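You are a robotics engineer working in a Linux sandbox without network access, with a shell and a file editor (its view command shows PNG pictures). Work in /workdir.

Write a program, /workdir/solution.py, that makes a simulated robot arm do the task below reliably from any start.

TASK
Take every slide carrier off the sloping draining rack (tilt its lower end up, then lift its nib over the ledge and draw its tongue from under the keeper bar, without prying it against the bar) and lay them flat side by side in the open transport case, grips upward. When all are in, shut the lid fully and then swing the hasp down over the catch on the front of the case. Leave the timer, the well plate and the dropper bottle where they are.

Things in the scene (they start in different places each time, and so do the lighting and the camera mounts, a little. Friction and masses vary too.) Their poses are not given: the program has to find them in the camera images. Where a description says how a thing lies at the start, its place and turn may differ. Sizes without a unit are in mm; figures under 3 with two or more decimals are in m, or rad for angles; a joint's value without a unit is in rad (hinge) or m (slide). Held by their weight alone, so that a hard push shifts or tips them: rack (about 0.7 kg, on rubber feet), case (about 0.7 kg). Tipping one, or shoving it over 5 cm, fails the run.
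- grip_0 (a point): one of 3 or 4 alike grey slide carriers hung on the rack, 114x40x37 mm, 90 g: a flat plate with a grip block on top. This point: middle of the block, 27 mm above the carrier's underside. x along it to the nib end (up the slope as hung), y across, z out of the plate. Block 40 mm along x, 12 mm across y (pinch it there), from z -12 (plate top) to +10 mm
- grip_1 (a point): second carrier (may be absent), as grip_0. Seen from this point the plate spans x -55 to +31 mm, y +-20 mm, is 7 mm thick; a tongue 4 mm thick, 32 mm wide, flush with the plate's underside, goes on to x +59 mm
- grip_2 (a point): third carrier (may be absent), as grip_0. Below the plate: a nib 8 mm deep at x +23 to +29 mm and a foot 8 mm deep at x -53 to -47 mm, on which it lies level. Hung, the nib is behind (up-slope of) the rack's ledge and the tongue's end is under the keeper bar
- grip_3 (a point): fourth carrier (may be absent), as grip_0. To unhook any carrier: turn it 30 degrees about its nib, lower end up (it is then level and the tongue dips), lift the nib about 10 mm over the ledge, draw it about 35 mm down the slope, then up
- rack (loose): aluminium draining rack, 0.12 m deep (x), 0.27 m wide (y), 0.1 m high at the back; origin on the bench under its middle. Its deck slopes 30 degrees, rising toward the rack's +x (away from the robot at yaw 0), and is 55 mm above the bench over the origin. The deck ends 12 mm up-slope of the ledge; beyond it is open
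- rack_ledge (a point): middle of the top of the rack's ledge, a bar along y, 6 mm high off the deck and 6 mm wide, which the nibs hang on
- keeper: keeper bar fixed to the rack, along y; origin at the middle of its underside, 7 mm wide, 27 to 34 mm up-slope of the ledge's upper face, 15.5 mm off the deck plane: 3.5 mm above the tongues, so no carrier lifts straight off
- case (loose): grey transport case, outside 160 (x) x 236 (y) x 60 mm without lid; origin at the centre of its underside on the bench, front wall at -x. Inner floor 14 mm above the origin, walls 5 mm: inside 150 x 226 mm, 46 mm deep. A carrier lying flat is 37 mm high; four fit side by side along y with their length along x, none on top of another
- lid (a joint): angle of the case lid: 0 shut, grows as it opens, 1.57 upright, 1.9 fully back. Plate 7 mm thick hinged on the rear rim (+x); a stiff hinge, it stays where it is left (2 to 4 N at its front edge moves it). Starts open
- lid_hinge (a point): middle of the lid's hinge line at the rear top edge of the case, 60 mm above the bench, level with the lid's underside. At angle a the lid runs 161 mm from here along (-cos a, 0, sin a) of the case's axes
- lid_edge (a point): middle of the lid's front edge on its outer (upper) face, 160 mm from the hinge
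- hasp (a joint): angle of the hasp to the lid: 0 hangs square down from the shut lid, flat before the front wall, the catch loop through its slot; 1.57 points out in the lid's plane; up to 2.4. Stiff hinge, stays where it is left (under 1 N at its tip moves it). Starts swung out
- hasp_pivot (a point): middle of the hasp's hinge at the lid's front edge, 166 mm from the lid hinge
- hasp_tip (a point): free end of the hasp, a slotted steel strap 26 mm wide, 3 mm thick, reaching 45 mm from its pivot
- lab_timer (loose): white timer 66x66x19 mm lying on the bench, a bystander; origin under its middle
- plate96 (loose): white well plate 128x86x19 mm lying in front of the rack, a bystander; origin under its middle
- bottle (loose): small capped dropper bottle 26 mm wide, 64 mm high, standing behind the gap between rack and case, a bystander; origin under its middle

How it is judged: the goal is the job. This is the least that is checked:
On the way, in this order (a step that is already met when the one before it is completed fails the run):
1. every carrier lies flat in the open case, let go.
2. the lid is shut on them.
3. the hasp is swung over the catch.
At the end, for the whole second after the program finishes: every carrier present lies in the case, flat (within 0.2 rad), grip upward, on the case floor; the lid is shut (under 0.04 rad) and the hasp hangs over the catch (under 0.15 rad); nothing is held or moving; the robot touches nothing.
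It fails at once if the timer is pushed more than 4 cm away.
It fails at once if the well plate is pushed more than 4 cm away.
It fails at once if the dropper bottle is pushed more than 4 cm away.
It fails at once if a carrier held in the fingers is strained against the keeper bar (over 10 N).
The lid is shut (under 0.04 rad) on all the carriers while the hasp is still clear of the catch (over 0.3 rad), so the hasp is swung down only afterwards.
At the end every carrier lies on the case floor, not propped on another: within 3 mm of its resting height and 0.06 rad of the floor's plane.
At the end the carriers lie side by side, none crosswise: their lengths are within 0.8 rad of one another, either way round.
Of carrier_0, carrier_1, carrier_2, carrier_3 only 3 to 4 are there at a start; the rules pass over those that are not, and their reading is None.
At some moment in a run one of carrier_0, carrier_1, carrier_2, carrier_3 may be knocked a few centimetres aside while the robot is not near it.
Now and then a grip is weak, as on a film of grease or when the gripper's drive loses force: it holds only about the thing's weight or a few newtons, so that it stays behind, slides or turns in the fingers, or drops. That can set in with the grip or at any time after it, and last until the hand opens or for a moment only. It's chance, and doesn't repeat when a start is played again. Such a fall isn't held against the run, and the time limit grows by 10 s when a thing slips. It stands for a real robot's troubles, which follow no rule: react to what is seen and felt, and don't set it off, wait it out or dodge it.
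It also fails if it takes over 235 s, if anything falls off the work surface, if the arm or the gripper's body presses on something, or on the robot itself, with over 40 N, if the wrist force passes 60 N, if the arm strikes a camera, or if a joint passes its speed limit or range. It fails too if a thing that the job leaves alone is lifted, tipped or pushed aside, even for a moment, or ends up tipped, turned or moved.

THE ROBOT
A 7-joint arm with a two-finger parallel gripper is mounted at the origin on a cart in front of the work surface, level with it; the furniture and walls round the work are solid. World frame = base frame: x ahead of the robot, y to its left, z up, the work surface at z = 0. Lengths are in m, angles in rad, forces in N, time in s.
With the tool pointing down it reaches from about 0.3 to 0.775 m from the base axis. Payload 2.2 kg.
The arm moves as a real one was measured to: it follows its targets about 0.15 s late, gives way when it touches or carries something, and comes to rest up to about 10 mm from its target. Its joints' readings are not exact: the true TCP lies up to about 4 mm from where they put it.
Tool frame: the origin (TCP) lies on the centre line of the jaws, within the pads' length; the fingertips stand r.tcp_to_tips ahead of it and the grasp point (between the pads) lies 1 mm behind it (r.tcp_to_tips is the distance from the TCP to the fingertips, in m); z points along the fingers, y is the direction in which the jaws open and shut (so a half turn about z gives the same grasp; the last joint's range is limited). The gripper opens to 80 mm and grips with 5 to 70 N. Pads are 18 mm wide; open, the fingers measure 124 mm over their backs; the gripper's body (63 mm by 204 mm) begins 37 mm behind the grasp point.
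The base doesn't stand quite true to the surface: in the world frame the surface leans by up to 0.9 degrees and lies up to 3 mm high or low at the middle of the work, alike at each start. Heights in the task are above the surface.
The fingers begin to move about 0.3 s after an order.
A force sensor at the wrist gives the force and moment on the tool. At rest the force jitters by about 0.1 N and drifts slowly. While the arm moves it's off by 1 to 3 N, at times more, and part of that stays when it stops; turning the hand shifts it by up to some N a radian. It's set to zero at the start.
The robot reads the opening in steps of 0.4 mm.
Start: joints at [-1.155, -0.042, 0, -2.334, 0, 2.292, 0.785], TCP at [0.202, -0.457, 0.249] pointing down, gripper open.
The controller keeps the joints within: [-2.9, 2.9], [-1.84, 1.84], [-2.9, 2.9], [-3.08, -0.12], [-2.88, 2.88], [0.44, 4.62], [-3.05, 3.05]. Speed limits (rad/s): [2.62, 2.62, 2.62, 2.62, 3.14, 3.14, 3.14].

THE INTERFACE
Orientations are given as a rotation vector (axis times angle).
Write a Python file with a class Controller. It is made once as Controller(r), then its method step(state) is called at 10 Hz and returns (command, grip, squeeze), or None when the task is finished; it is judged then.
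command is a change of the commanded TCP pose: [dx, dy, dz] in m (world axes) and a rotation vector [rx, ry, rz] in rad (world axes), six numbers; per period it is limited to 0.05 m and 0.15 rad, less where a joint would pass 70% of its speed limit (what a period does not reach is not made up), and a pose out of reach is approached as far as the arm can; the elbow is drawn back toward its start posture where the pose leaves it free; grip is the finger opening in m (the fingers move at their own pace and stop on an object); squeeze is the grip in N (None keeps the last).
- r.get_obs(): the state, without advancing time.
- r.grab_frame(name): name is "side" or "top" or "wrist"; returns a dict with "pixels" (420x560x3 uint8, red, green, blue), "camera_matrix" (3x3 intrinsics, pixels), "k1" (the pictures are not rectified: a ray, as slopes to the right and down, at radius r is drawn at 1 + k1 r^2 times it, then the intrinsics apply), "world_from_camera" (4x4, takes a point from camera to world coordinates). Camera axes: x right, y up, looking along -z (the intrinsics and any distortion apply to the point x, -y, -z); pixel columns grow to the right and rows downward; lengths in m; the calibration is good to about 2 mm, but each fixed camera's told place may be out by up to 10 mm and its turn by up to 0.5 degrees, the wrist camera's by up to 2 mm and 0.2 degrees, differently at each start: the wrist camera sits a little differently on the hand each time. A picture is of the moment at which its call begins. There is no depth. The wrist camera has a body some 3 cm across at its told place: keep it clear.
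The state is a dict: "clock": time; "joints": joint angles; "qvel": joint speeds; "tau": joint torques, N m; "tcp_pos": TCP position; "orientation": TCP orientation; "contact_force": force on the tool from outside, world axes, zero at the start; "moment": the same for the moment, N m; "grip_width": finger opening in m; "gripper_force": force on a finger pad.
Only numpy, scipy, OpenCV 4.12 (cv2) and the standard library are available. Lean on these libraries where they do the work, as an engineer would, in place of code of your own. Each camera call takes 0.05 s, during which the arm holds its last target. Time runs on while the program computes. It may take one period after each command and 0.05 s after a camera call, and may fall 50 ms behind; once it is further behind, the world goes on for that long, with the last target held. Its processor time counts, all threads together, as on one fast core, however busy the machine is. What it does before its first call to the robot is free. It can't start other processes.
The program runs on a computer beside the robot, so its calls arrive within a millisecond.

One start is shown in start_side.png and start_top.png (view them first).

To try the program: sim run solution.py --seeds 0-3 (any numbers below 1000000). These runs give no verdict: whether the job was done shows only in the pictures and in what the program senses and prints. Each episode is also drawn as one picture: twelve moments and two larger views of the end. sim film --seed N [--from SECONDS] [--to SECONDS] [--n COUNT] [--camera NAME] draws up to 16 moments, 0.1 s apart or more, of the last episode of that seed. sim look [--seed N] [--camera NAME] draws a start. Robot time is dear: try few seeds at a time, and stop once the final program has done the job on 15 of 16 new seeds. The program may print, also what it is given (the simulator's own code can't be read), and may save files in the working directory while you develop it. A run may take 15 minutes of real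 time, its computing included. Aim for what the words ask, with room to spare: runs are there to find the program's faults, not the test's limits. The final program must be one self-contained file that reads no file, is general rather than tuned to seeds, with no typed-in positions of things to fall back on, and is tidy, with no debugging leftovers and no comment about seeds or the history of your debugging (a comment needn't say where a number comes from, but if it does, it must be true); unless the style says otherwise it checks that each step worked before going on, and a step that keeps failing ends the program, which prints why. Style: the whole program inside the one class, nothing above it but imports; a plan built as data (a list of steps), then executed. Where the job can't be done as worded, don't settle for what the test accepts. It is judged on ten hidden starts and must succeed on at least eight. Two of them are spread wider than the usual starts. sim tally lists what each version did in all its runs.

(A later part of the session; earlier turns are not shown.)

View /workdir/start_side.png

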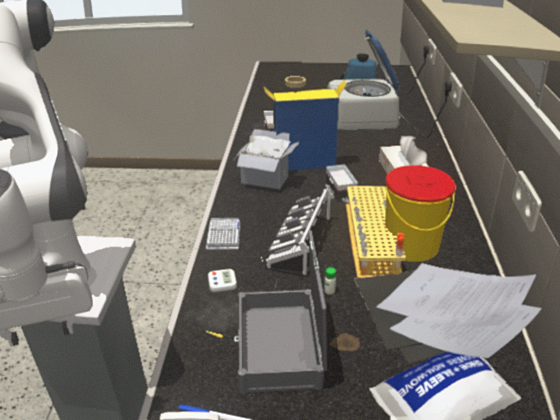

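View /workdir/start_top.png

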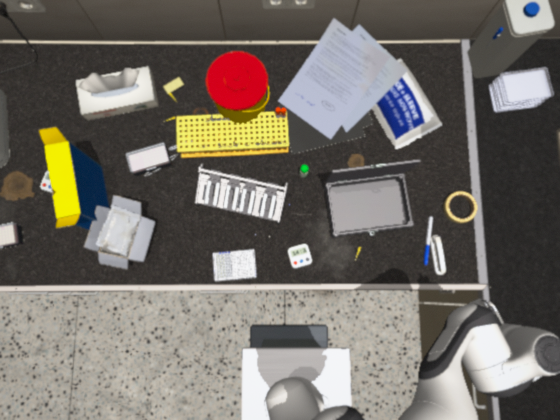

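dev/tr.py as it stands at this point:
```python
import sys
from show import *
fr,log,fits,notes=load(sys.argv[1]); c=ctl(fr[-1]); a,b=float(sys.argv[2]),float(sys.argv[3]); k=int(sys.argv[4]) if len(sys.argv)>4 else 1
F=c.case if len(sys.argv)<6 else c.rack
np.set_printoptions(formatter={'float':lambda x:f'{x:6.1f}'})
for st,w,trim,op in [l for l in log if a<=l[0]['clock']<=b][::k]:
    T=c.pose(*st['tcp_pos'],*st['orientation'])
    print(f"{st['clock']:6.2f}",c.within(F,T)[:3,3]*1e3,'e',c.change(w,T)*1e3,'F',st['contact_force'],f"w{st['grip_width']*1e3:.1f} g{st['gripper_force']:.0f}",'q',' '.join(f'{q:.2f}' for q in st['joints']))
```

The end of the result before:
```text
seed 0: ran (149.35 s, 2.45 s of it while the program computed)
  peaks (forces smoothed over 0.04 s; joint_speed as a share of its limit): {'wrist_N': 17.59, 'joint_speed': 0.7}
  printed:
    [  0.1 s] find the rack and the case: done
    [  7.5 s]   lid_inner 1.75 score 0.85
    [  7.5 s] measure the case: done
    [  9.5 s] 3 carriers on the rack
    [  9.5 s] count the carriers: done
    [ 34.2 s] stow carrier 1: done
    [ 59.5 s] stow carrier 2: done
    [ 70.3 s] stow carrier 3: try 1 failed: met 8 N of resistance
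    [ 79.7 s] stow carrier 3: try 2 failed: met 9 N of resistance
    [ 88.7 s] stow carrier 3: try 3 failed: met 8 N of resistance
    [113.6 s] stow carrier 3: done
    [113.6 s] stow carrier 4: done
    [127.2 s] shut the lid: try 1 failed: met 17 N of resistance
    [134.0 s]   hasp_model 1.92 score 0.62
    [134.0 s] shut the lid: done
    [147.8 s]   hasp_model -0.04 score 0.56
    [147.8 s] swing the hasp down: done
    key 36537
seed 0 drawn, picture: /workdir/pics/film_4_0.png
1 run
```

```bash
cd /workdir/dev; python3 show.py 36537 -12 -11 -8 -7 -5 -4 -3 -2 -1; python3 tr.py 36537 62 70.5 2 r;  python3 tr.py 36537 117 146 3
```

View /workdir/m.png

View /workdir/pics/film_4_0.png

```text
 62.02 [ -43.9   83.2  134.3] e [   0.7   -2.1    1.3    5.6  -10.7  -17.5] F [   1.1   -3.9    1.1] w29.9 g0 q 0.58 0.28 -0.15 -2.33 -1.26 2.88 -0.54
 62.22 [ -44.3   85.3  134.8] e [   0.7    0.0    1.8    6.2  -12.2  -13.9] F [   1.1   -3.6    1.5] w29.9 g0 q 0.59 0.28 -0.15 -2.32 -1.26 2.88 -0.54
 62.57 [ -45.3   85.3  131.7] e [  -3.7    0.7    4.6    2.5   -7.8  -11.5] F [   0.6   -3.9    1.3] w29.9 g0 q 0.59 0.29 -0.15 -2.32 -1.26 2.88 -0.54
 62.77 [ -39.8   82.6  127.5] e [  -6.8   -1.4   13.9   -5.4   -6.9  -15.5] F [   1.9   -4.6    2.1] w29.9 g0 q 0.59 0.31 -0.16 -2.31 -1.26 2.88 -0.55
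 62.97 [ -31.5   79.9  113.4] e [  -4.7   -4.3    9.5  -16.7    0.5   -8.4] F [   0.6   -3.1    1.0] w29.9 g0 q 0.59 0.36 -0.18 -2.28 -1.28 2.89 -0.54
 63.17 [ -25.9   82.6  101.9] e [   0.0   -2.4   -0.2  -15.6    3.2   -0.5] F [   1.3   -3.4    1.4] w29.9 g0 q 0.60 0.40 -0.19 -2.25 -1.29 2.91 -0.53
 63.37 [ -25.0   86.5   99.9] e [   1.6    1.4   -2.1   -9.5   -0.0    4.7] F [   1.3   -3.7    1.2] w29.9 g0 q 0.61 0.41 -0.20 -2.24 -1.30 2.92 -0.52
 63.57 [ -24.4   86.6  100.7] e [   2.2    1.3   -1.3   -2.5   -2.3    3.7] F [   1.2   -3.6    1.2] w29.9 g0 q 0.62 0.41 -0.21 -2.24 -1.31 2.93 -0.51
 63.77 [ -23.6   85.8  101.1] e [   2.8    0.5   -1.0   -0.3   -3.1    1.8] F [   1.5   -3.7    1.0] w29.9 g0 q 0.62 0.41 -0.22 -2.24 -1.31 2.94 -0.51
 63.97 [ -24.2   86.6  101.1] e [   2.3    1.4   -0.9   -1.6   -3.7    4.1] F [   1.1   -3.5    1.2] w29.9 g0 q 0.62 0.41 -0.22 -2.24 -1.31 2.94 -0.51
 64.17 [ -24.7   86.0  100.7] e [   1.8    0.8   -1.3   -3.7   -3.3    4.3] F [   1.2   -3.4    1.4] w29.9 g0 q 0.63 0.41 -0.22 -2.24 -1.31 2.94 -0.51
 64.37 [ -25.0   85.6  100.5] e [   1.5    0.4   -1.6   -3.0   -2.6    4.7] F [   0.8   -3.7    1.5] w29.9 g0 q 0.63 0.41 -0.23 -2.24 -1.31 2.94 -0.51
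 64.57 [ -25.3   85.4  100.3] e [   1.1    0.3   -1.7   -2.9   -2.2    5.6] F [   0.9   -3.3    1.2] w29.9 g0 q 0.63 0.41 -0.23 -2.24 -1.31 2.94 -0.51
 64.77 [ -25.2   84.9  100.3] e [   1.1   -0.2   -1.8   -4.4   -2.7    5.3] F [   1.1   -3.5    1.4] w29.9 g0 q 0.64 0.41 -0.23 -2.24 -1.31 2.94 -0.51
 64.97 [ -25.5   85.3  100.8] e [   0.9    0.2   -1.2   -2.3   -2.8    4.7] F [   1.3   -3.5    1.3] w29.9 g0 q 0.64 0.41 -0.24 -2.24 -1.30 2.94 -0.51
 65.17 [ -25.8   85.3  101.4] e [  -1.1    0.5    2.2    0.7   -2.3    0.3] F [   1.0   -3.7    1.2] w29.9 g0 q 0.64 0.41 -0.24 -2.25 -1.30 2.94 -0.51
 65.37 [ -24.7   84.0  101.8] e [  -4.0   -0.3    9.3    3.5   -2.8   -1.6] F [   1.3   -3.7    1.2] w29.9 g0 q 0.65 0.41 -0.25 -2.25 -1.30 2.95 -0.51
 65.57 [ -24.3   80.8   97.2] e [  -7.9   -3.0   11.4    4.3    3.1   -6.5] F [   1.0   -4.1    2.2] w29.9 g0 q 0.65 0.42 -0.26 -2.24 -1.30 2.96 -0.50
 65.77 [ -22.4   81.5   88.8] e [  -7.5   -2.3    5.8    4.8    8.6   -8.7] F [   1.4   -4.4    1.5] w29.9 g0 q 0.66 0.44 -0.27 -2.23 -1.30 2.97 -0.49
 65.97 [ -18.3   84.0   83.6] e [  -3.0   -0.4    0.6    4.5    7.0   -7.9] F [   0.9   -3.1    1.2] w29.9 g0 q 0.67 0.47 -0.28 -2.21 -1.30 2.98 -0.49
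 66.17 [ -15.2   85.3   82.0] e [   0.2    0.4   -0.9    2.5    3.3   -6.2] F [   1.1   -3.9    1.0] w29.9 g0 q 0.68 0.48 -0.29 -2.20 -1.30 2.98 -0.49
 66.37 [ -14.1   85.6   82.7] e [   1.3    0.5   -0.3    1.5    0.1   -4.2] F [   1.2   -3.5    0.9] w29.9 g0 q 0.69 0.48 -0.30 -2.20 -1.30 2.99 -0.49
 66.57 [ -14.2   85.9   83.2] e [   1.3    0.8    0.2    0.4   -1.9   -0.4] F [   0.9   -3.8    0.9] w29.9 g0 q 0.69 0.48 -0.31 -2.20 -1.30 2.99 -0.48
 66.77 [ -13.9   85.5   83.3] e [   1.6    0.4    0.4   -1.6   -3.1    0.3] F [   1.2   -3.7    1.3] w29.9 g0 q 0.70 0.48 -0.31 -2.20 -1.30 2.99 -0.48
 66.97 [ -14.4   85.6   83.0] e [   1.1    0.6    0.0   -0.5   -2.2    1.9] F [   1.5   -3.5    0.9] w29.9 g0 q 0.70 0.48 -0.31 -2.20 -1.30 2.99 -0.48
 67.17 [ -14.6   85.0   82.8] e [   0.7   -0.0   -0.2   -1.5   -1.9    1.9] F [   1.6   -3.5    1.0] w29.9 g0 q 0.70 0.48 -0.32 -2.20 -1.30 2.99 -0.48
 67.37 [ -14.4   84.7   83.0] e [   0.9   -0.4    0.0   -2.8   -2.7    2.1] F [   1.1   -3.6    1.1] w29.9 g0 q 0.71 0.48 -0.32 -2.20 -1.30 2.99 -0.48
 67.57 [ -14.7   85.2   83.2] e [   0.6    0.2    0.2   -2.3   -3.2    4.2] F [   1.1   -4.3    1.5] w14.4 g0 q 0.71 0.48 -0.33 -2.20 -1.30 3.00 -0.48
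 67.77 [ -14.7   85.0   83.2] e [   0.7    0.0    0.2   -2.8   -3.7    5.0] F [   1.0   -3.4    1.5] w11.7 g30 q 0.71 0.48 -0.33 -2.20 -1.30 3.00 -0.48
 68.02 [ -14.6   85.0   83.2] e [   0.3    0.0   -0.7   -6.2  -22.4    3.0] F [   0.3   -3.6    1.8] w11.7 g30 q 0.72 0.48 -0.33 -2.20 -1.30 3.00 -0.48
 68.22 [ -14.1   86.2   83.7] e [   0.2    1.3   -2.5   -7.1  -50.3  -10.6] F [  -4.7   -5.0    6.7] w11.7 g30 q 0.71 0.48 -0.33 -2.20 -1.23 3.00 -0.54
 68.42 [ -13.7   87.7   84.9] e [   1.0    2.0    1.5   12.2   28.1   -0.5] F [   1.4   -2.9    2.0] w11.7 g30 q 0.69 0.48 -0.30 -2.21 -1.15 3.00 -0.63
 68.62 [ -14.8   85.1   83.6] e [  -0.1    0.1    0.4    7.6   10.8   -3.0] F [   3.5   -3.8    1.5] w11.7 g30 q 0.75 0.49 -0.37 -2.21 -1.23 3.02 -0.54
 68.82 [ -15.0   84.1   83.3] e [  -0.5   -0.8    0.1   -1.4   -6.9   -4.2] F [   2.2   -3.2    2.8] w11.7 g30 q 0.80 0.49 -0.42 -2.20 -1.28 3.03 -0.48
 69.02 [ -15.1   84.3   83.5] e [  -0.5   -0.7    0.3   -3.5   -8.9   -3.7] F [   0.9   -3.9    1.9] w11.7 g30 q 0.80 0.50 -0.42 -2.20 -1.28 3.03 -0.48
 69.22 [ -15.4   84.4   83.0] e [  -0.9   -0.5   -0.2   -3.0   -8.0   -2.8] F [   1.2   -3.8    1.2] w27.2 g0 q 0.80 0.50 -0.42 -2.20 -1.28 3.03 -0.48
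 69.42 [ -15.3   84.2   83.1] e [  -0.7   -0.7   -0.1   -3.6   -8.5   -2.6] F [   0.9   -3.7    1.2] w29.9 g0 q 0.81 0.50 -0.43 -2.20 -1.28 3.03 -0.48
 69.62 [ -15.0   84.1   83.4] e [   0.8   -1.0   -2.0   -4.4   -9.5   -2.4] F [   1.2   -3.7    1.0] w29.9 g0 q 0.81 0.50 -0.43 -2.20 -1.28 3.03 -0.48
 69.82 [ -15.2   84.4   83.4] e [   6.9   -1.6  -12.7   -4.4   -9.6   -1.7] F [   1.4   -3.7    0.7] w29.9 g0 q 0.81 0.50 -0.43 -2.20 -1.28 3.03 -0.48
 70.02 [ -18.4   88.2   90.6] e [  13.0    1.2  -20.7    6.4  -13.2    1.4] F [   2.4   -3.2    0.1] w29.9 g0 q 0.82 0.48 -0.43 -2.22 -1.27 3.03 -0.48
 70.22 [ -26.3   90.5  107.5] e [   9.3    4.1  -10.3   25.7  -14.3    8.2] F [   1.9   -4.5    3.0] w29.9 g0 q 0.82 0.42 -0.43 -2.25 -1.25 3.03 -0.51
 70.42 [ -32.7   87.5  115.5] e [   2.5    2.2   -8.1   23.2   -9.6    6.2] F [   0.7   -3.3    1.2] w29.9 g0 q 0.82 0.38 -0.42 -2.29 -1.23 3.01 -0.54
117.07 [ 219.9   30.0  239.3] e [   1.9   -1.1   -2.3   33.4  -15.6  -13.8] F [  -2.1   -3.9   -0.5] w0.4 g0 q -0.14 0.40 0.03 -1.73 0.03 2.16 -0.97
117.37 [ 223.3   32.8  245.0] e [   4.2    2.6    3.4   29.8  -24.9  -11.0] F [  -1.6   -4.0    0.5] w0.4 g0 q -0.13 0.40 0.02 -1.73 0.03 2.16 -0.97
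117.67 [ 219.7   32.6  241.1] e [   0.8    1.3   -0.4   11.3  -12.7   -4.7] F [  -1.7   -4.0    0.3] w0.4 g0 q -0.12 0.40 0.02 -1.73 0.01 2.16 -0.96
117.97 [ 217.5   32.2  239.9] e [  -1.1    0.1    6.8   -0.5   -3.2    0.6] F [  -1.4   -3.8    0.5] w0.4 g0 q -0.11 0.40 0.01 -1.74 -0.01 2.15 -0.96
118.27 [ 212.6   34.0  223.3] e [  -6.1    0.4    7.3    1.5   24.5    1.0] F [  -1.9   -4.5   -0.1] w0.4 g0 q -0.11 0.42 0.01 -1.75 -0.01 2.15 -0.96
118.57 [ 214.2   33.2  206.8] e [  -4.3    0.4    3.8    1.7   23.6    0.8] F [  -0.7   -3.2    1.9] w0.4 g0 q -0.11 0.44 0.01 -1.75 -0.01 2.18 -0.96
118.87 [ 216.1   32.2  200.8] e [  -2.1    0.1   -0.8    0.6   13.1    0.7] F [  -1.6   -4.4    0.3] w0.4 g0 q -0.11 0.45 0.01 -1.76 -0.01 2.21 -0.96
119.17 [ 218.7   30.9  202.0] e [   3.1   -0.2    0.6   -1.0   -1.1    0.6] F [  -1.7   -4.0    0.3] w0.4 g0 q -0.11 0.45 0.01 -1.76 -0.01 2.22 -0.96
119.47 [ 217.0   30.2  200.5] e [  10.2   -0.7   -2.6   -1.7    0.1   -1.2] F [  -0.9   -3.7    0.1] w0.4 g0 q -0.11 0.45 0.01 -1.76 -0.01 2.23 -0.96
119.77 [ 209.9   32.9  202.0] e [  15.2    0.5   -3.2   -2.6   -3.4   -1.9] F [   1.7   -2.7   -0.8] w0.4 g1 q -0.11 0.43 0.01 -1.80 -0.01 2.24 -0.96
120.07 [ 195.7   36.9  203.7] e [  13.2    0.5   -2.3   -4.0   -0.6   -5.4] F [   0.7   -2.0   -1.1] w0.4 g1 q -0.11 0.38 0.00 -1.86 -0.01 2.26 -0.96
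120.37 [ 182.1   41.3  204.0] e [  11.6    1.1   -1.7   -5.0    0.5   -8.1] F [  -0.0   -3.2   -0.5] w0.4 g1 q -0.11 0.35 -0.00 -1.92 -0.01 2.28 -0.96
120.67 [ 168.9   45.1  203.8] e [  10.5    1.4   -1.3   -6.0    0.4  -11.4] F [   1.3   -3.3   -0.5] w0.4 g1 q -0.11 0.31 -0.00 -1.98 -0.01 2.30 -0.96
120.97 [ 155.8   49.0  203.6] e [   9.6    1.8   -0.2   -6.7    0.5  -14.9] F [   0.3   -3.0    0.1] w0.4 g1 q -0.11 0.27 -0.01 -2.03 -0.01 2.32 -0.96
121.27 [ 143.3   52.6  203.3] e [   9.2    2.0    1.8   -7.5   -1.3  -16.0] F [   0.8   -3.5    1.3] w0.4 g2 q -0.11 0.24 -0.01 -2.08 -0.01 2.34 -0.96
121.57 [ 131.4   55.6  202.9] e [   9.5    1.9    5.0   -8.0   -5.4  -13.8] F [   2.0   -2.8    4.3] w0.4 g2 q -0.11 0.21 -0.01 -2.13 -0.01 2.36 -0.97
121.87 [ 120.1   56.7  203.9] e [  11.2    0.2    9.4   -9.0  -13.3  -11.9] F [   3.3   -3.0    9.0] w0.4 g3 q -0.12 0.17 -0.01 -2.18 -0.01 2.38 -0.98
122.17 [ 106.3   57.8  202.8] e [  11.3   -2.3   11.6   -9.5  -15.9  -10.1] F [   3.6   -5.7   11.9] w0.4 g4 q -0.13 0.14 -0.02 -2.23 -0.01 2.40 -0.99
122.47 [  90.2   61.5  197.4] e [   9.1   -2.9   10.1   -8.5   -9.6   -8.0] F [   2.4   -5.6    7.7] w0.4 g3 q -0.13 0.11 -0.02 -2.28 -0.01 2.42 -1.00
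122.77 [  74.5   69.4  181.4] e [   3.0    0.4    2.4   -6.0    5.3   -6.4] F [   0.5   -4.2    2.1] w0.4 g1 q -0.13 0.11 -0.02 -2.34 -0.01 2.45 -1.00
123.07 [  64.1   71.1  173.2] e [   2.2   -0.6    4.4   -5.8    4.6   -6.8] F [   0.2   -5.2    6.0] w0.4 g1 q -0.14 0.10 -0.02 -2.38 -0.01 2.49 -1.01
123.37 [  53.3   72.0  168.0] e [   2.8   -2.3    8.3   -6.0    2.6   -4.9] F [  -2.6   -6.2   13.5] w0.4 g3 q -0.15 0.08 -0.02 -2.42 -0.01 2.51 -1.02
123.67 [  37.7   78.0  153.4] e [  -4.2   -0.9    4.4   -3.7   15.2   -2.9] F [  -1.1   -6.5    5.8] w0.4 g0 q -0.15 0.08 -0.02 -2.47 -0.01 2.55 -1.02
123.97 [  30.4   81.6  143.7] e [  -5.0    0.8    7.2   -5.3    4.5   -2.8] F [  -1.1   -5.2    4.4] w0.4 g1 q -0.15 0.08 -0.02 -2.50 -0.01 2.60 -1.02
124.27 [  26.4   82.1  133.9] e [  -2.9    0.5   10.2   -6.6   -2.0   -3.5] F [  -2.0   -4.5    4.6] w0.4 g2 q -0.15 0.09 -0.02 -2.52 -0.01 2.64 -1.03
124.57 [  21.5   82.8  120.3] e [  -3.5    0.0    8.1   -6.8   -0.9   -2.8] F [  -2.8   -4.7    4.3] w0.4 g1 q -0.16 0.12 -0.02 -2.54 -0.01 2.68 -1.03
124.87 [  18.1   83.3  108.6] e [  -3.9   -0.3    6.6   -6.9    0.6   -1.5] F [  -2.5   -4.9    4.3] w0.4 g1 q -0.16 0.15 -0.02 -2.55 -0.01 2.71 -1.03
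125.17 [  15.7   83.5   98.2] e [  -4.3   -0.6    5.0   -7.0    2.5   -0.4] F [  -2.8   -5.1    3.8] w0.4 g1 q -0.16 0.17 -0.02 -2.55 -0.01 2.74 -1.04
125.47 [  14.4   83.6   89.1] e [  -4.6   -0.8    1.6   -7.1    3.9    0.6] F [  -3.6   -4.7    3.6] w0.4 g1 q -0.16 0.20 -0.02 -2.55 -0.01 2.76 -1.04
125.77 [  14.1   83.5   84.8] e [  -4.7   -0.9    1.7   -7.5    3.3    2.1] F [  -4.0   -4.7    3.6] w0.4 g1 q -0.16 0.21 -0.02 -2.55 -0.01 2.77 -1.04
126.07 [  13.7   83.5   80.0] e [  -4.8   -1.0    2.7   -7.9    2.0    3.4] F [  -4.2   -5.0    3.9] w0.4 g1 q -0.16 0.22 -0.02 -2.55 -0.01 2.79 -1.04
126.37 [  14.0   83.3   73.7] e [  -4.2   -1.0    2.2   -7.3    2.1    4.2] F [  -4.8   -5.2    2.8] w0.4 g1 q -0.16 0.24 -0.02 -2.55 -0.01 2.80 -1.04
126.67 [  15.7   82.9   71.1] e [  -2.3   -0.7    5.5   -5.1   -0.9    2.3] F [  -6.8   -4.6    9.9] w0.4 g5 q -0.17 0.25 -0.01 -2.54 -0.00 2.81 -1.04
126.97 [  15.9   82.9   70.9] e [   0.1   -0.0   -5.7    0.4   -0.4   -0.4] F [  -8.8   -3.8   16.4] w0.4 g8 q -0.17 0.25 -0.01 -2.54 0.00 2.81 -1.05
127.27 [  21.4   80.1   79.9] e [   4.4   -0.8    1.2   -2.2  -13.0    0.0] F [  -0.5   -4.5   -0.0] w0.4 g0 q -0.17 0.23 -0.01 -2.54 0.00 2.81 -1.05
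127.57 [  22.3   79.9   85.3] e [   5.3   -0.7  -49.1   -2.8  -17.8    0.4] F [  -1.7   -4.1   -1.2] w0.4 g0 q -0.17 0.22 -0.01 -2.54 0.00 2.80 -1.05
127.87 [  30.5   76.7  154.2] e [  10.1   -2.4  -19.3   -4.9  -32.2    0.8] F [  -0.9   -3.6    1.4] w0.4 g0 q -0.17 0.05 -0.01 -2.52 0.00 2.62 -1.05
128.17 [  20.2   84.5  156.4] e [  -5.0    1.0   23.6    0.1    0.0    4.8] F [  -3.7   -5.0    1.6] w0.4 g0 q -0.17 0.02 -0.01 -2.54 0.00 2.57 -1.05
128.47 [  21.8   83.2  121.1] e [  -2.6    0.6   -5.5    0.9    8.8    5.2] F [  -1.0   -3.7   -0.3] w0.4 g0 q -0.17 0.12 -0.01 -2.53 0.00 2.66 -1.05
128.77 [  26.7   80.5  123.6] e [   2.9   -0.4   -3.0   -0.6   -0.8    4.8] F [  -1.3   -4.1    0.3] w0.4 g0 q -0.17 0.12 -0.01 -2.52 0.00 2.66 -1.05
129.07 [  26.5   80.7  123.4] e [   2.6   -0.3   -3.2   -0.2   -0.3    4.2] F [  -1.4   -3.9    0.3] w0.4 g0 q -0.17 0.12 -0.01 -2.52 0.00 2.66 -1.05
129.37 [  25.9   81.0  124.2] e [   1.9   -0.2   -2.3   -0.2   -1.4    3.9] F [  -1.4   -3.9    0.2] w0.4 g0 q -0.17 0.12 -0.01 -2.52 0.00 2.66 -1.05
129.67 [  24.7   81.7  126.1] e [   0.5    0.1    3.9   -0.4   -3.8    3.6] F [  -2.1   -3.8    0.5] w0.4 g0 q -0.17 0.11 -0.01 -2.53 0.00 2.66 -1.05
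129.97 [  21.1   83.7  122.4] e [  -3.5    0.9   15.8    1.6    4.7    2.6] F [  -1.3   -4.4    0.2] w0.4 g0 q -0.17 0.11 -0.01 -2.54 0.01 2.66 -1.05
130.27 [  20.4   83.8  104.3] e [  -4.0    0.8   13.4    1.6    5.3    1.7] F [  -1.2   -4.3    0.2] w0.4 g0 q -0.17 0.16 -0.01 -2.54 0.01 2.71 -1.05
130.57 [  20.3   83.5   88.9] e [  -3.8    0.7    2.3    0.5    1.7    1.4] F [  -1.9   -4.0    0.1] w0.4 g0 q -0.17 0.21 -0.01 -2.54 0.01 2.75 -1.05
130.87 [  22.6   82.1   86.9] e [  -1.2    0.2    0.8   -0.0   -0.7    1.4] F [  -1.1   -4.3    0.7] w0.4 g0 q -0.17 0.22 -0.01 -2.53 0.01 2.76 -1.05
131.17 [  23.2   81.7   84.9] e [  -0.4    0.1    3.3    0.1   -0.0    1.3] F [  -1.5   -4.2    0.4] w0.4 g0 q -0.17 0.22 -0.01 -2.52 0.01 2.76 -1.05
131.47 [  22.7   81.9   78.6] e [  -0.6    0.1    2.9    0.0    0.4    1.0] F [  -1.4   -4.7    0.4] w0.4 g0 q -0.17 0.24 -0.01 -2.52 0.01 2.78 -1.05
131.77 [  22.9   81.6   72.3] e [  -0.1    0.0    2.5   -0.1    0.2    0.8] F [  -1.5   -3.6   -0.3] w0.4 g0 q -0.17 0.26 -0.01 -2.52 0.01 2.79 -1.05
132.07 [  23.0   81.6   71.1] e [   0.1    0.0    7.2   -0.1   -0.1    0.5] F [  -5.0   -2.9    8.8] w0.4 g4 q -0.17 0.26 -0.01 -2.52 0.01 2.80 -1.05
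132.37 [  23.1   81.5   71.3] e [   0.2   -0.0  -17.2   -0.1   -0.6   -0.0] F [  -3.2   -3.5    1.4] w0.4 g1 q -0.17 0.26 -0.01 -2.52 0.01 2.80 -1.05
132.67 [  32.4   76.9  101.5] e [  10.2   -1.6  -50.9   -3.3  -23.2    0.1] F [  -0.9   -4.6   -0.9] w0.4 g0 q -0.17 0.19 -0.01 -2.51 0.01 2.74 -1.05
132.97 [  27.9   71.6  174.7] e [  20.5   16.7  -18.7   -1.5  -25.1  -13.7] F [  -0.3   -2.5    2.1] w0.4 g0 q -0.19 0.00 -0.01 -2.51 0.01 2.55 -1.05
133.27 [ -15.1   35.6  189.7] e [  15.2   12.8   -6.6    3.1  -11.9  -31.3] F [  -2.3   -4.7    1.5] w0.4 g0 q -0.25 -0.06 -0.07 -2.54 0.01 2.50 -1.15
133.57 [ -34.3   20.0  188.4] e [   4.9   -3.2   -8.2    5.6   -7.6  -24.4] F [  -1.6   -3.9   -0.1] w0.4 g0 q -0.28 -0.07 -0.09 -2.55 0.01 2.50 -1.21
133.87 [ -33.8   24.6  193.3] e [   3.8    1.4   -3.3    6.3   -7.9   -7.0] F [  -1.1   -3.8    0.2] w0.4 g0 q -0.28 -0.09 -0.08 -2.56 0.01 2.49 -1.22
134.42 [ -37.6   26.0  197.1] e [   1.9    3.4    2.9    7.7   -6.2   54.3] F [  -2.5   -3.9    0.1] w0.4 g0 q -0.28 -0.11 -0.08 -2.57 0.01 2.47 -1.22
134.72 [ -48.8   24.0  191.1] e [   0.2    5.3    5.7   12.3    4.0  167.2] F [  -1.9   -4.9   -0.1] w0.4 g0 q -0.30 -0.11 -0.08 -2.58 0.01 2.47 -1.12
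135.02 [ -61.7   20.1  183.0] e [  -1.8    5.5    7.3    9.6    1.8  175.8] F [  -1.3   -3.2    0.5] w0.4 g0 q -0.34 -0.11 -0.07 -2.61 0.01 2.50 -0.89
135.32 [ -72.9   14.9  175.7] e [  -1.7    5.1    9.6   -2.1  -12.4  170.1] F [  -2.1   -3.4    0.4] w0.4 g0 q -0.37 -0.11 -0.06 -2.64 0.01 2.55 -0.66
135.62 [ -82.2    8.0  168.1] e [   0.7    3.6   11.7  -15.0  -24.0  162.6] F [  -3.3   -2.2    0.5] w0.4 g0 q -0.40 -0.10 -0.06 -2.66 0.01 2.59 -0.42
135.92 [ -93.3    3.2  156.0] e [  -0.9    2.0   15.3  -23.1  -28.1  110.5] F [  -2.5   -2.1    0.6] w0.4 g0 q -0.43 -0.08 -0.05 -2.68 0.01 2.64 -0.19
136.22 [ -98.9    1.4  138.3] e [  -4.3   -0.2    6.9  -24.2  -27.2    2.1] F [  -1.9   -2.9    0.1] w0.4 g0 q -0.45 -0.03 -0.05 -2.70 0.01 2.70 -0.05
136.52 [ -98.0    3.6  131.1] e [  -4.0    2.2   -0.3  -15.2  -16.6  -15.5] F [  -2.1   -0.8    0.1] w0.4 g0 q -0.45 -0.01 -0.04 -2.69 0.02 2.71 -0.04
136.82 [ -94.6   -1.4  131.1] e [   0.8   -1.4   -0.3  -14.9  -20.5  -23.0] F [  -2.7   -1.8    0.8] w0.4 g0 q -0.45 0.00 -0.04 -2.68 0.02 2.71 -0.04
137.12 [ -92.4   -2.0  131.4] e [   3.1   -1.3    0.1   -8.8  -12.0  -14.3] F [  -2.8   -1.8    0.2] w0.4 g0 q -0.45 0.01 -0.04 -2.66 0.03 2.69 -0.05
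137.42 [ -94.9   -0.7  130.8] e [   0.3   -0.8    0.3    1.3    3.9   -2.9] F [  -3.1   -1.8   -0.2] w0.4 g0 q -0.46 0.01 -0.04 -2.66 0.03 2.67 -0.06
137.72 [ -95.8    2.1  127.0] e [  -1.4    1.6    4.1    7.4   13.0    2.5] F [  -2.5   -1.5    0.4] w0.4 g0 q -0.46 0.02 -0.03 -2.66 0.03 2.66 -0.07
138.02 [ -98.4    3.7  117.2] e [  -4.3    2.3    4.7   15.1   24.9    0.6] F [  -3.0   -2.0    0.3] w0.4 g0 q -0.46 0.04 -0.03 -2.66 0.04 2.68 -0.07
138.32 [ -96.8    2.6  106.5] e [  -1.2    2.3    3.4   10.3   16.3    1.3] F [  -2.7   -1.4   -0.2] w0.4 g0 q -0.46 0.08 -0.03 -2.66 0.04 2.72 -0.08
138.62 [-100.3   -1.0   97.4] e [   3.2    0.1    0.7    6.8   10.3   -0.0] F [  -2.1   -1.9   -0.0] w0.4 g0 q -0.47 0.10 -0.03 -2.66 0.05 2.76 -0.09
138.92 [-106.8   -2.2   93.5] e [   4.2   -0.9    4.1   -1.0   11.0   -0.7] F [  -2.0   -2.0    0.1] w0.4 g0 q -0.48 0.11 -0.03 -2.68 0.06 2.79 -0.11
139.22 [-113.2    1.9   83.3] e [   1.3    2.5    2.9   -6.1   43.6   -0.1] F [  -2.5   -1.0    1.2] w0.4 g0 q -0.52 0.13 0.01 -2.71 0.17 2.85 -0.22
139.52 [-116.9    1.8   74.1] e [  -0.3    1.8    3.6   -5.2   42.9   -0.3] F [  -2.7   -1.0    1.4] w0.4 g0 q -0.65 0.16 0.17 -2.73 0.50 2.95 -0.52
139.82 [-118.9    1.4   67.0] e [  -2.0    0.8    5.6  -19.0   38.1    4.3] F [  -3.0   -1.3    1.5] w0.4 g0 q -0.88 0.20 0.42 -2.71 0.91 3.02 -0.92
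140.12 [-119.6    0.8   58.2] e [  -2.4   -0.0    6.3  -20.5   34.8    9.0] F [  -2.5   -0.4    0.4] w0.4 g0 q -1.11 0.28 0.65 -2.65 1.30 3.04 -1.35
140.42 [-118.5   -0.1   45.9] e [  -3.7   -1.4    3.7  -22.1   32.7    6.8] F [  -2.8   -1.9    0.1] w0.4 g0 q -1.20 0.35 0.70 -2.59 1.63 3.02 -1.74
140.72 [-113.0   -1.4   36.1] e [  -2.8   -2.5    1.7    6.3  -17.3    3.5] F [  -3.0   -0.8   -0.5] w0.4 g0 q -1.18 0.39 0.63 -2.56 1.78 2.93 -1.92
141.02 [-106.4   -2.0   31.1] e [   2.1   -1.4   -1.3   -2.6  -16.8    8.3] F [  -2.0   -1.8    0.3] w0.4 g0 q -1.07 0.39 0.54 -2.53 1.82 2.92 -1.94
141.32 [-103.8   -2.1   29.3] e [   4.6   -0.6   -3.1  -10.8   -8.0   15.9] F [  -2.9    0.7    6.2] w0.4 g3 q -0.99 0.39 0.48 -2.53 1.82 2.91 -1.93
141.62 [-104.1   -1.9   29.5] e [   4.2   -0.5   -2.8    0.2   -8.1   -0.4] F [  -1.2   -0.3    2.9] w0.4 g1 q -0.93 0.37 0.41 -2.53 1.82 2.88 -1.90
141.92 [-110.9   -1.0   27.8] e [  -2.4   -1.9   -4.6    0.0    6.7  -12.8] F [  -2.3   -1.2   -0.8] w0.4 g0 q -0.88 0.36 0.35 -2.54 1.82 2.87 -1.88
142.22 [-107.1    0.2   31.2] e [   0.7    0.5   -1.2    1.2   -0.2   -7.9] F [  -2.3   -0.9   -0.5] w0.4 g0 q -0.83 0.35 0.31 -2.55 1.82 2.85 -1.87
142.52 [-107.8   -0.6   32.9] e [  -1.3   -1.0    0.9   -1.5   -0.8   -4.3] F [  -2.0   -1.2   -1.1] w0.4 g0 q -0.79 0.34 0.27 -2.55 1.81 2.83 -1.85
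142.82 [-105.6    1.9   31.9] e [  -3.2    0.9    0.8   -1.1    3.8    1.9] F [  -2.1   -1.7   -0.7] w0.4 g0 q -0.75 0.34 0.24 -2.55 1.81 2.83 -1.85
143.12 [-102.9    2.1   31.8] e [  -4.0    0.8    1.6   -1.7    3.0    6.2] F [  -3.4   -1.2   -1.3] w0.4 g0 q -0.71 0.34 0.21 -2.55 1.81 2.82 -1.84
143.42 [ -99.9    1.7   32.2] e [  -4.3    0.4    2.9   -3.9    3.2    8.5] F [  -2.9   -1.6   -1.4] w0.4 g0 q -0.68 0.34 0.19 -2.55 1.81 2.82 -1.83
143.72 [ -98.6    1.5   32.1] e [   2.1    0.6    0.3   -0.0   -0.6    0.9] F [  -4.5   -1.9   -0.9] w0.4 g1 q -0.65 0.34 0.16 -2.54 1.81 2.81 -1.82
144.02 [-105.7   -1.2   30.5] e [   9.3    1.2    0.8    1.2    3.9   -7.8] F [  -2.8   -1.5   -0.2] w0.4 g0 q -0.64 0.34 0.13 -2.55 1.81 2.80 -1.82
144.32 [-121.8   -1.9   26.2] e [   2.9   -1.0   -2.3    9.7    9.6  -20.5] F [  -2.6   -1.0   -0.4] w0.4 g0 q -0.64 0.33 0.09 -2.57 1.81 2.77 -1.84
144.62 [-123.7   -1.4   29.0] e [   0.9   -1.1  -17.6    6.2    0.7   -9.6] F [  -2.6   -1.6   -1.8] w0.4 g0 q -0.63 0.32 0.08 -2.58 1.80 2.76 -1.85
144.92 [-118.9   -9.1   69.4] e [   7.6   -7.3  -43.6   -8.7  -11.7   11.4] F [  -1.7   -1.6   -1.8] w0.4 g0 q -0.62 0.19 0.08 -2.63 1.64 2.76 -1.69
145.22 [-112.3  -11.3  149.7] e [  13.6   -7.8  -29.6  -19.4  -31.5   -6.0] F [  -1.2   -0.1   -0.5] w0.4 g0 q -0.62 -0.08 0.07 -2.73 1.28 2.73 -1.30
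145.52 [-114.0   -1.5  201.2] e [   6.5    1.1    3.4   15.5  -66.7 -109.3] F [  -1.5   -0.8    0.5] w0.4 g0 q -0.63 -0.26 0.04 -2.77 0.96 2.60 -1.06
145.82 [-116.3    4.4  206.6] e [  -0.0    6.9    8.4   37.8  -49.6 -147.1] F [  -2.8   -1.9   -0.5] w0.4 g0 q -0.64 -0.27 0.02 -2.74 0.71 2.49 -1.05
```

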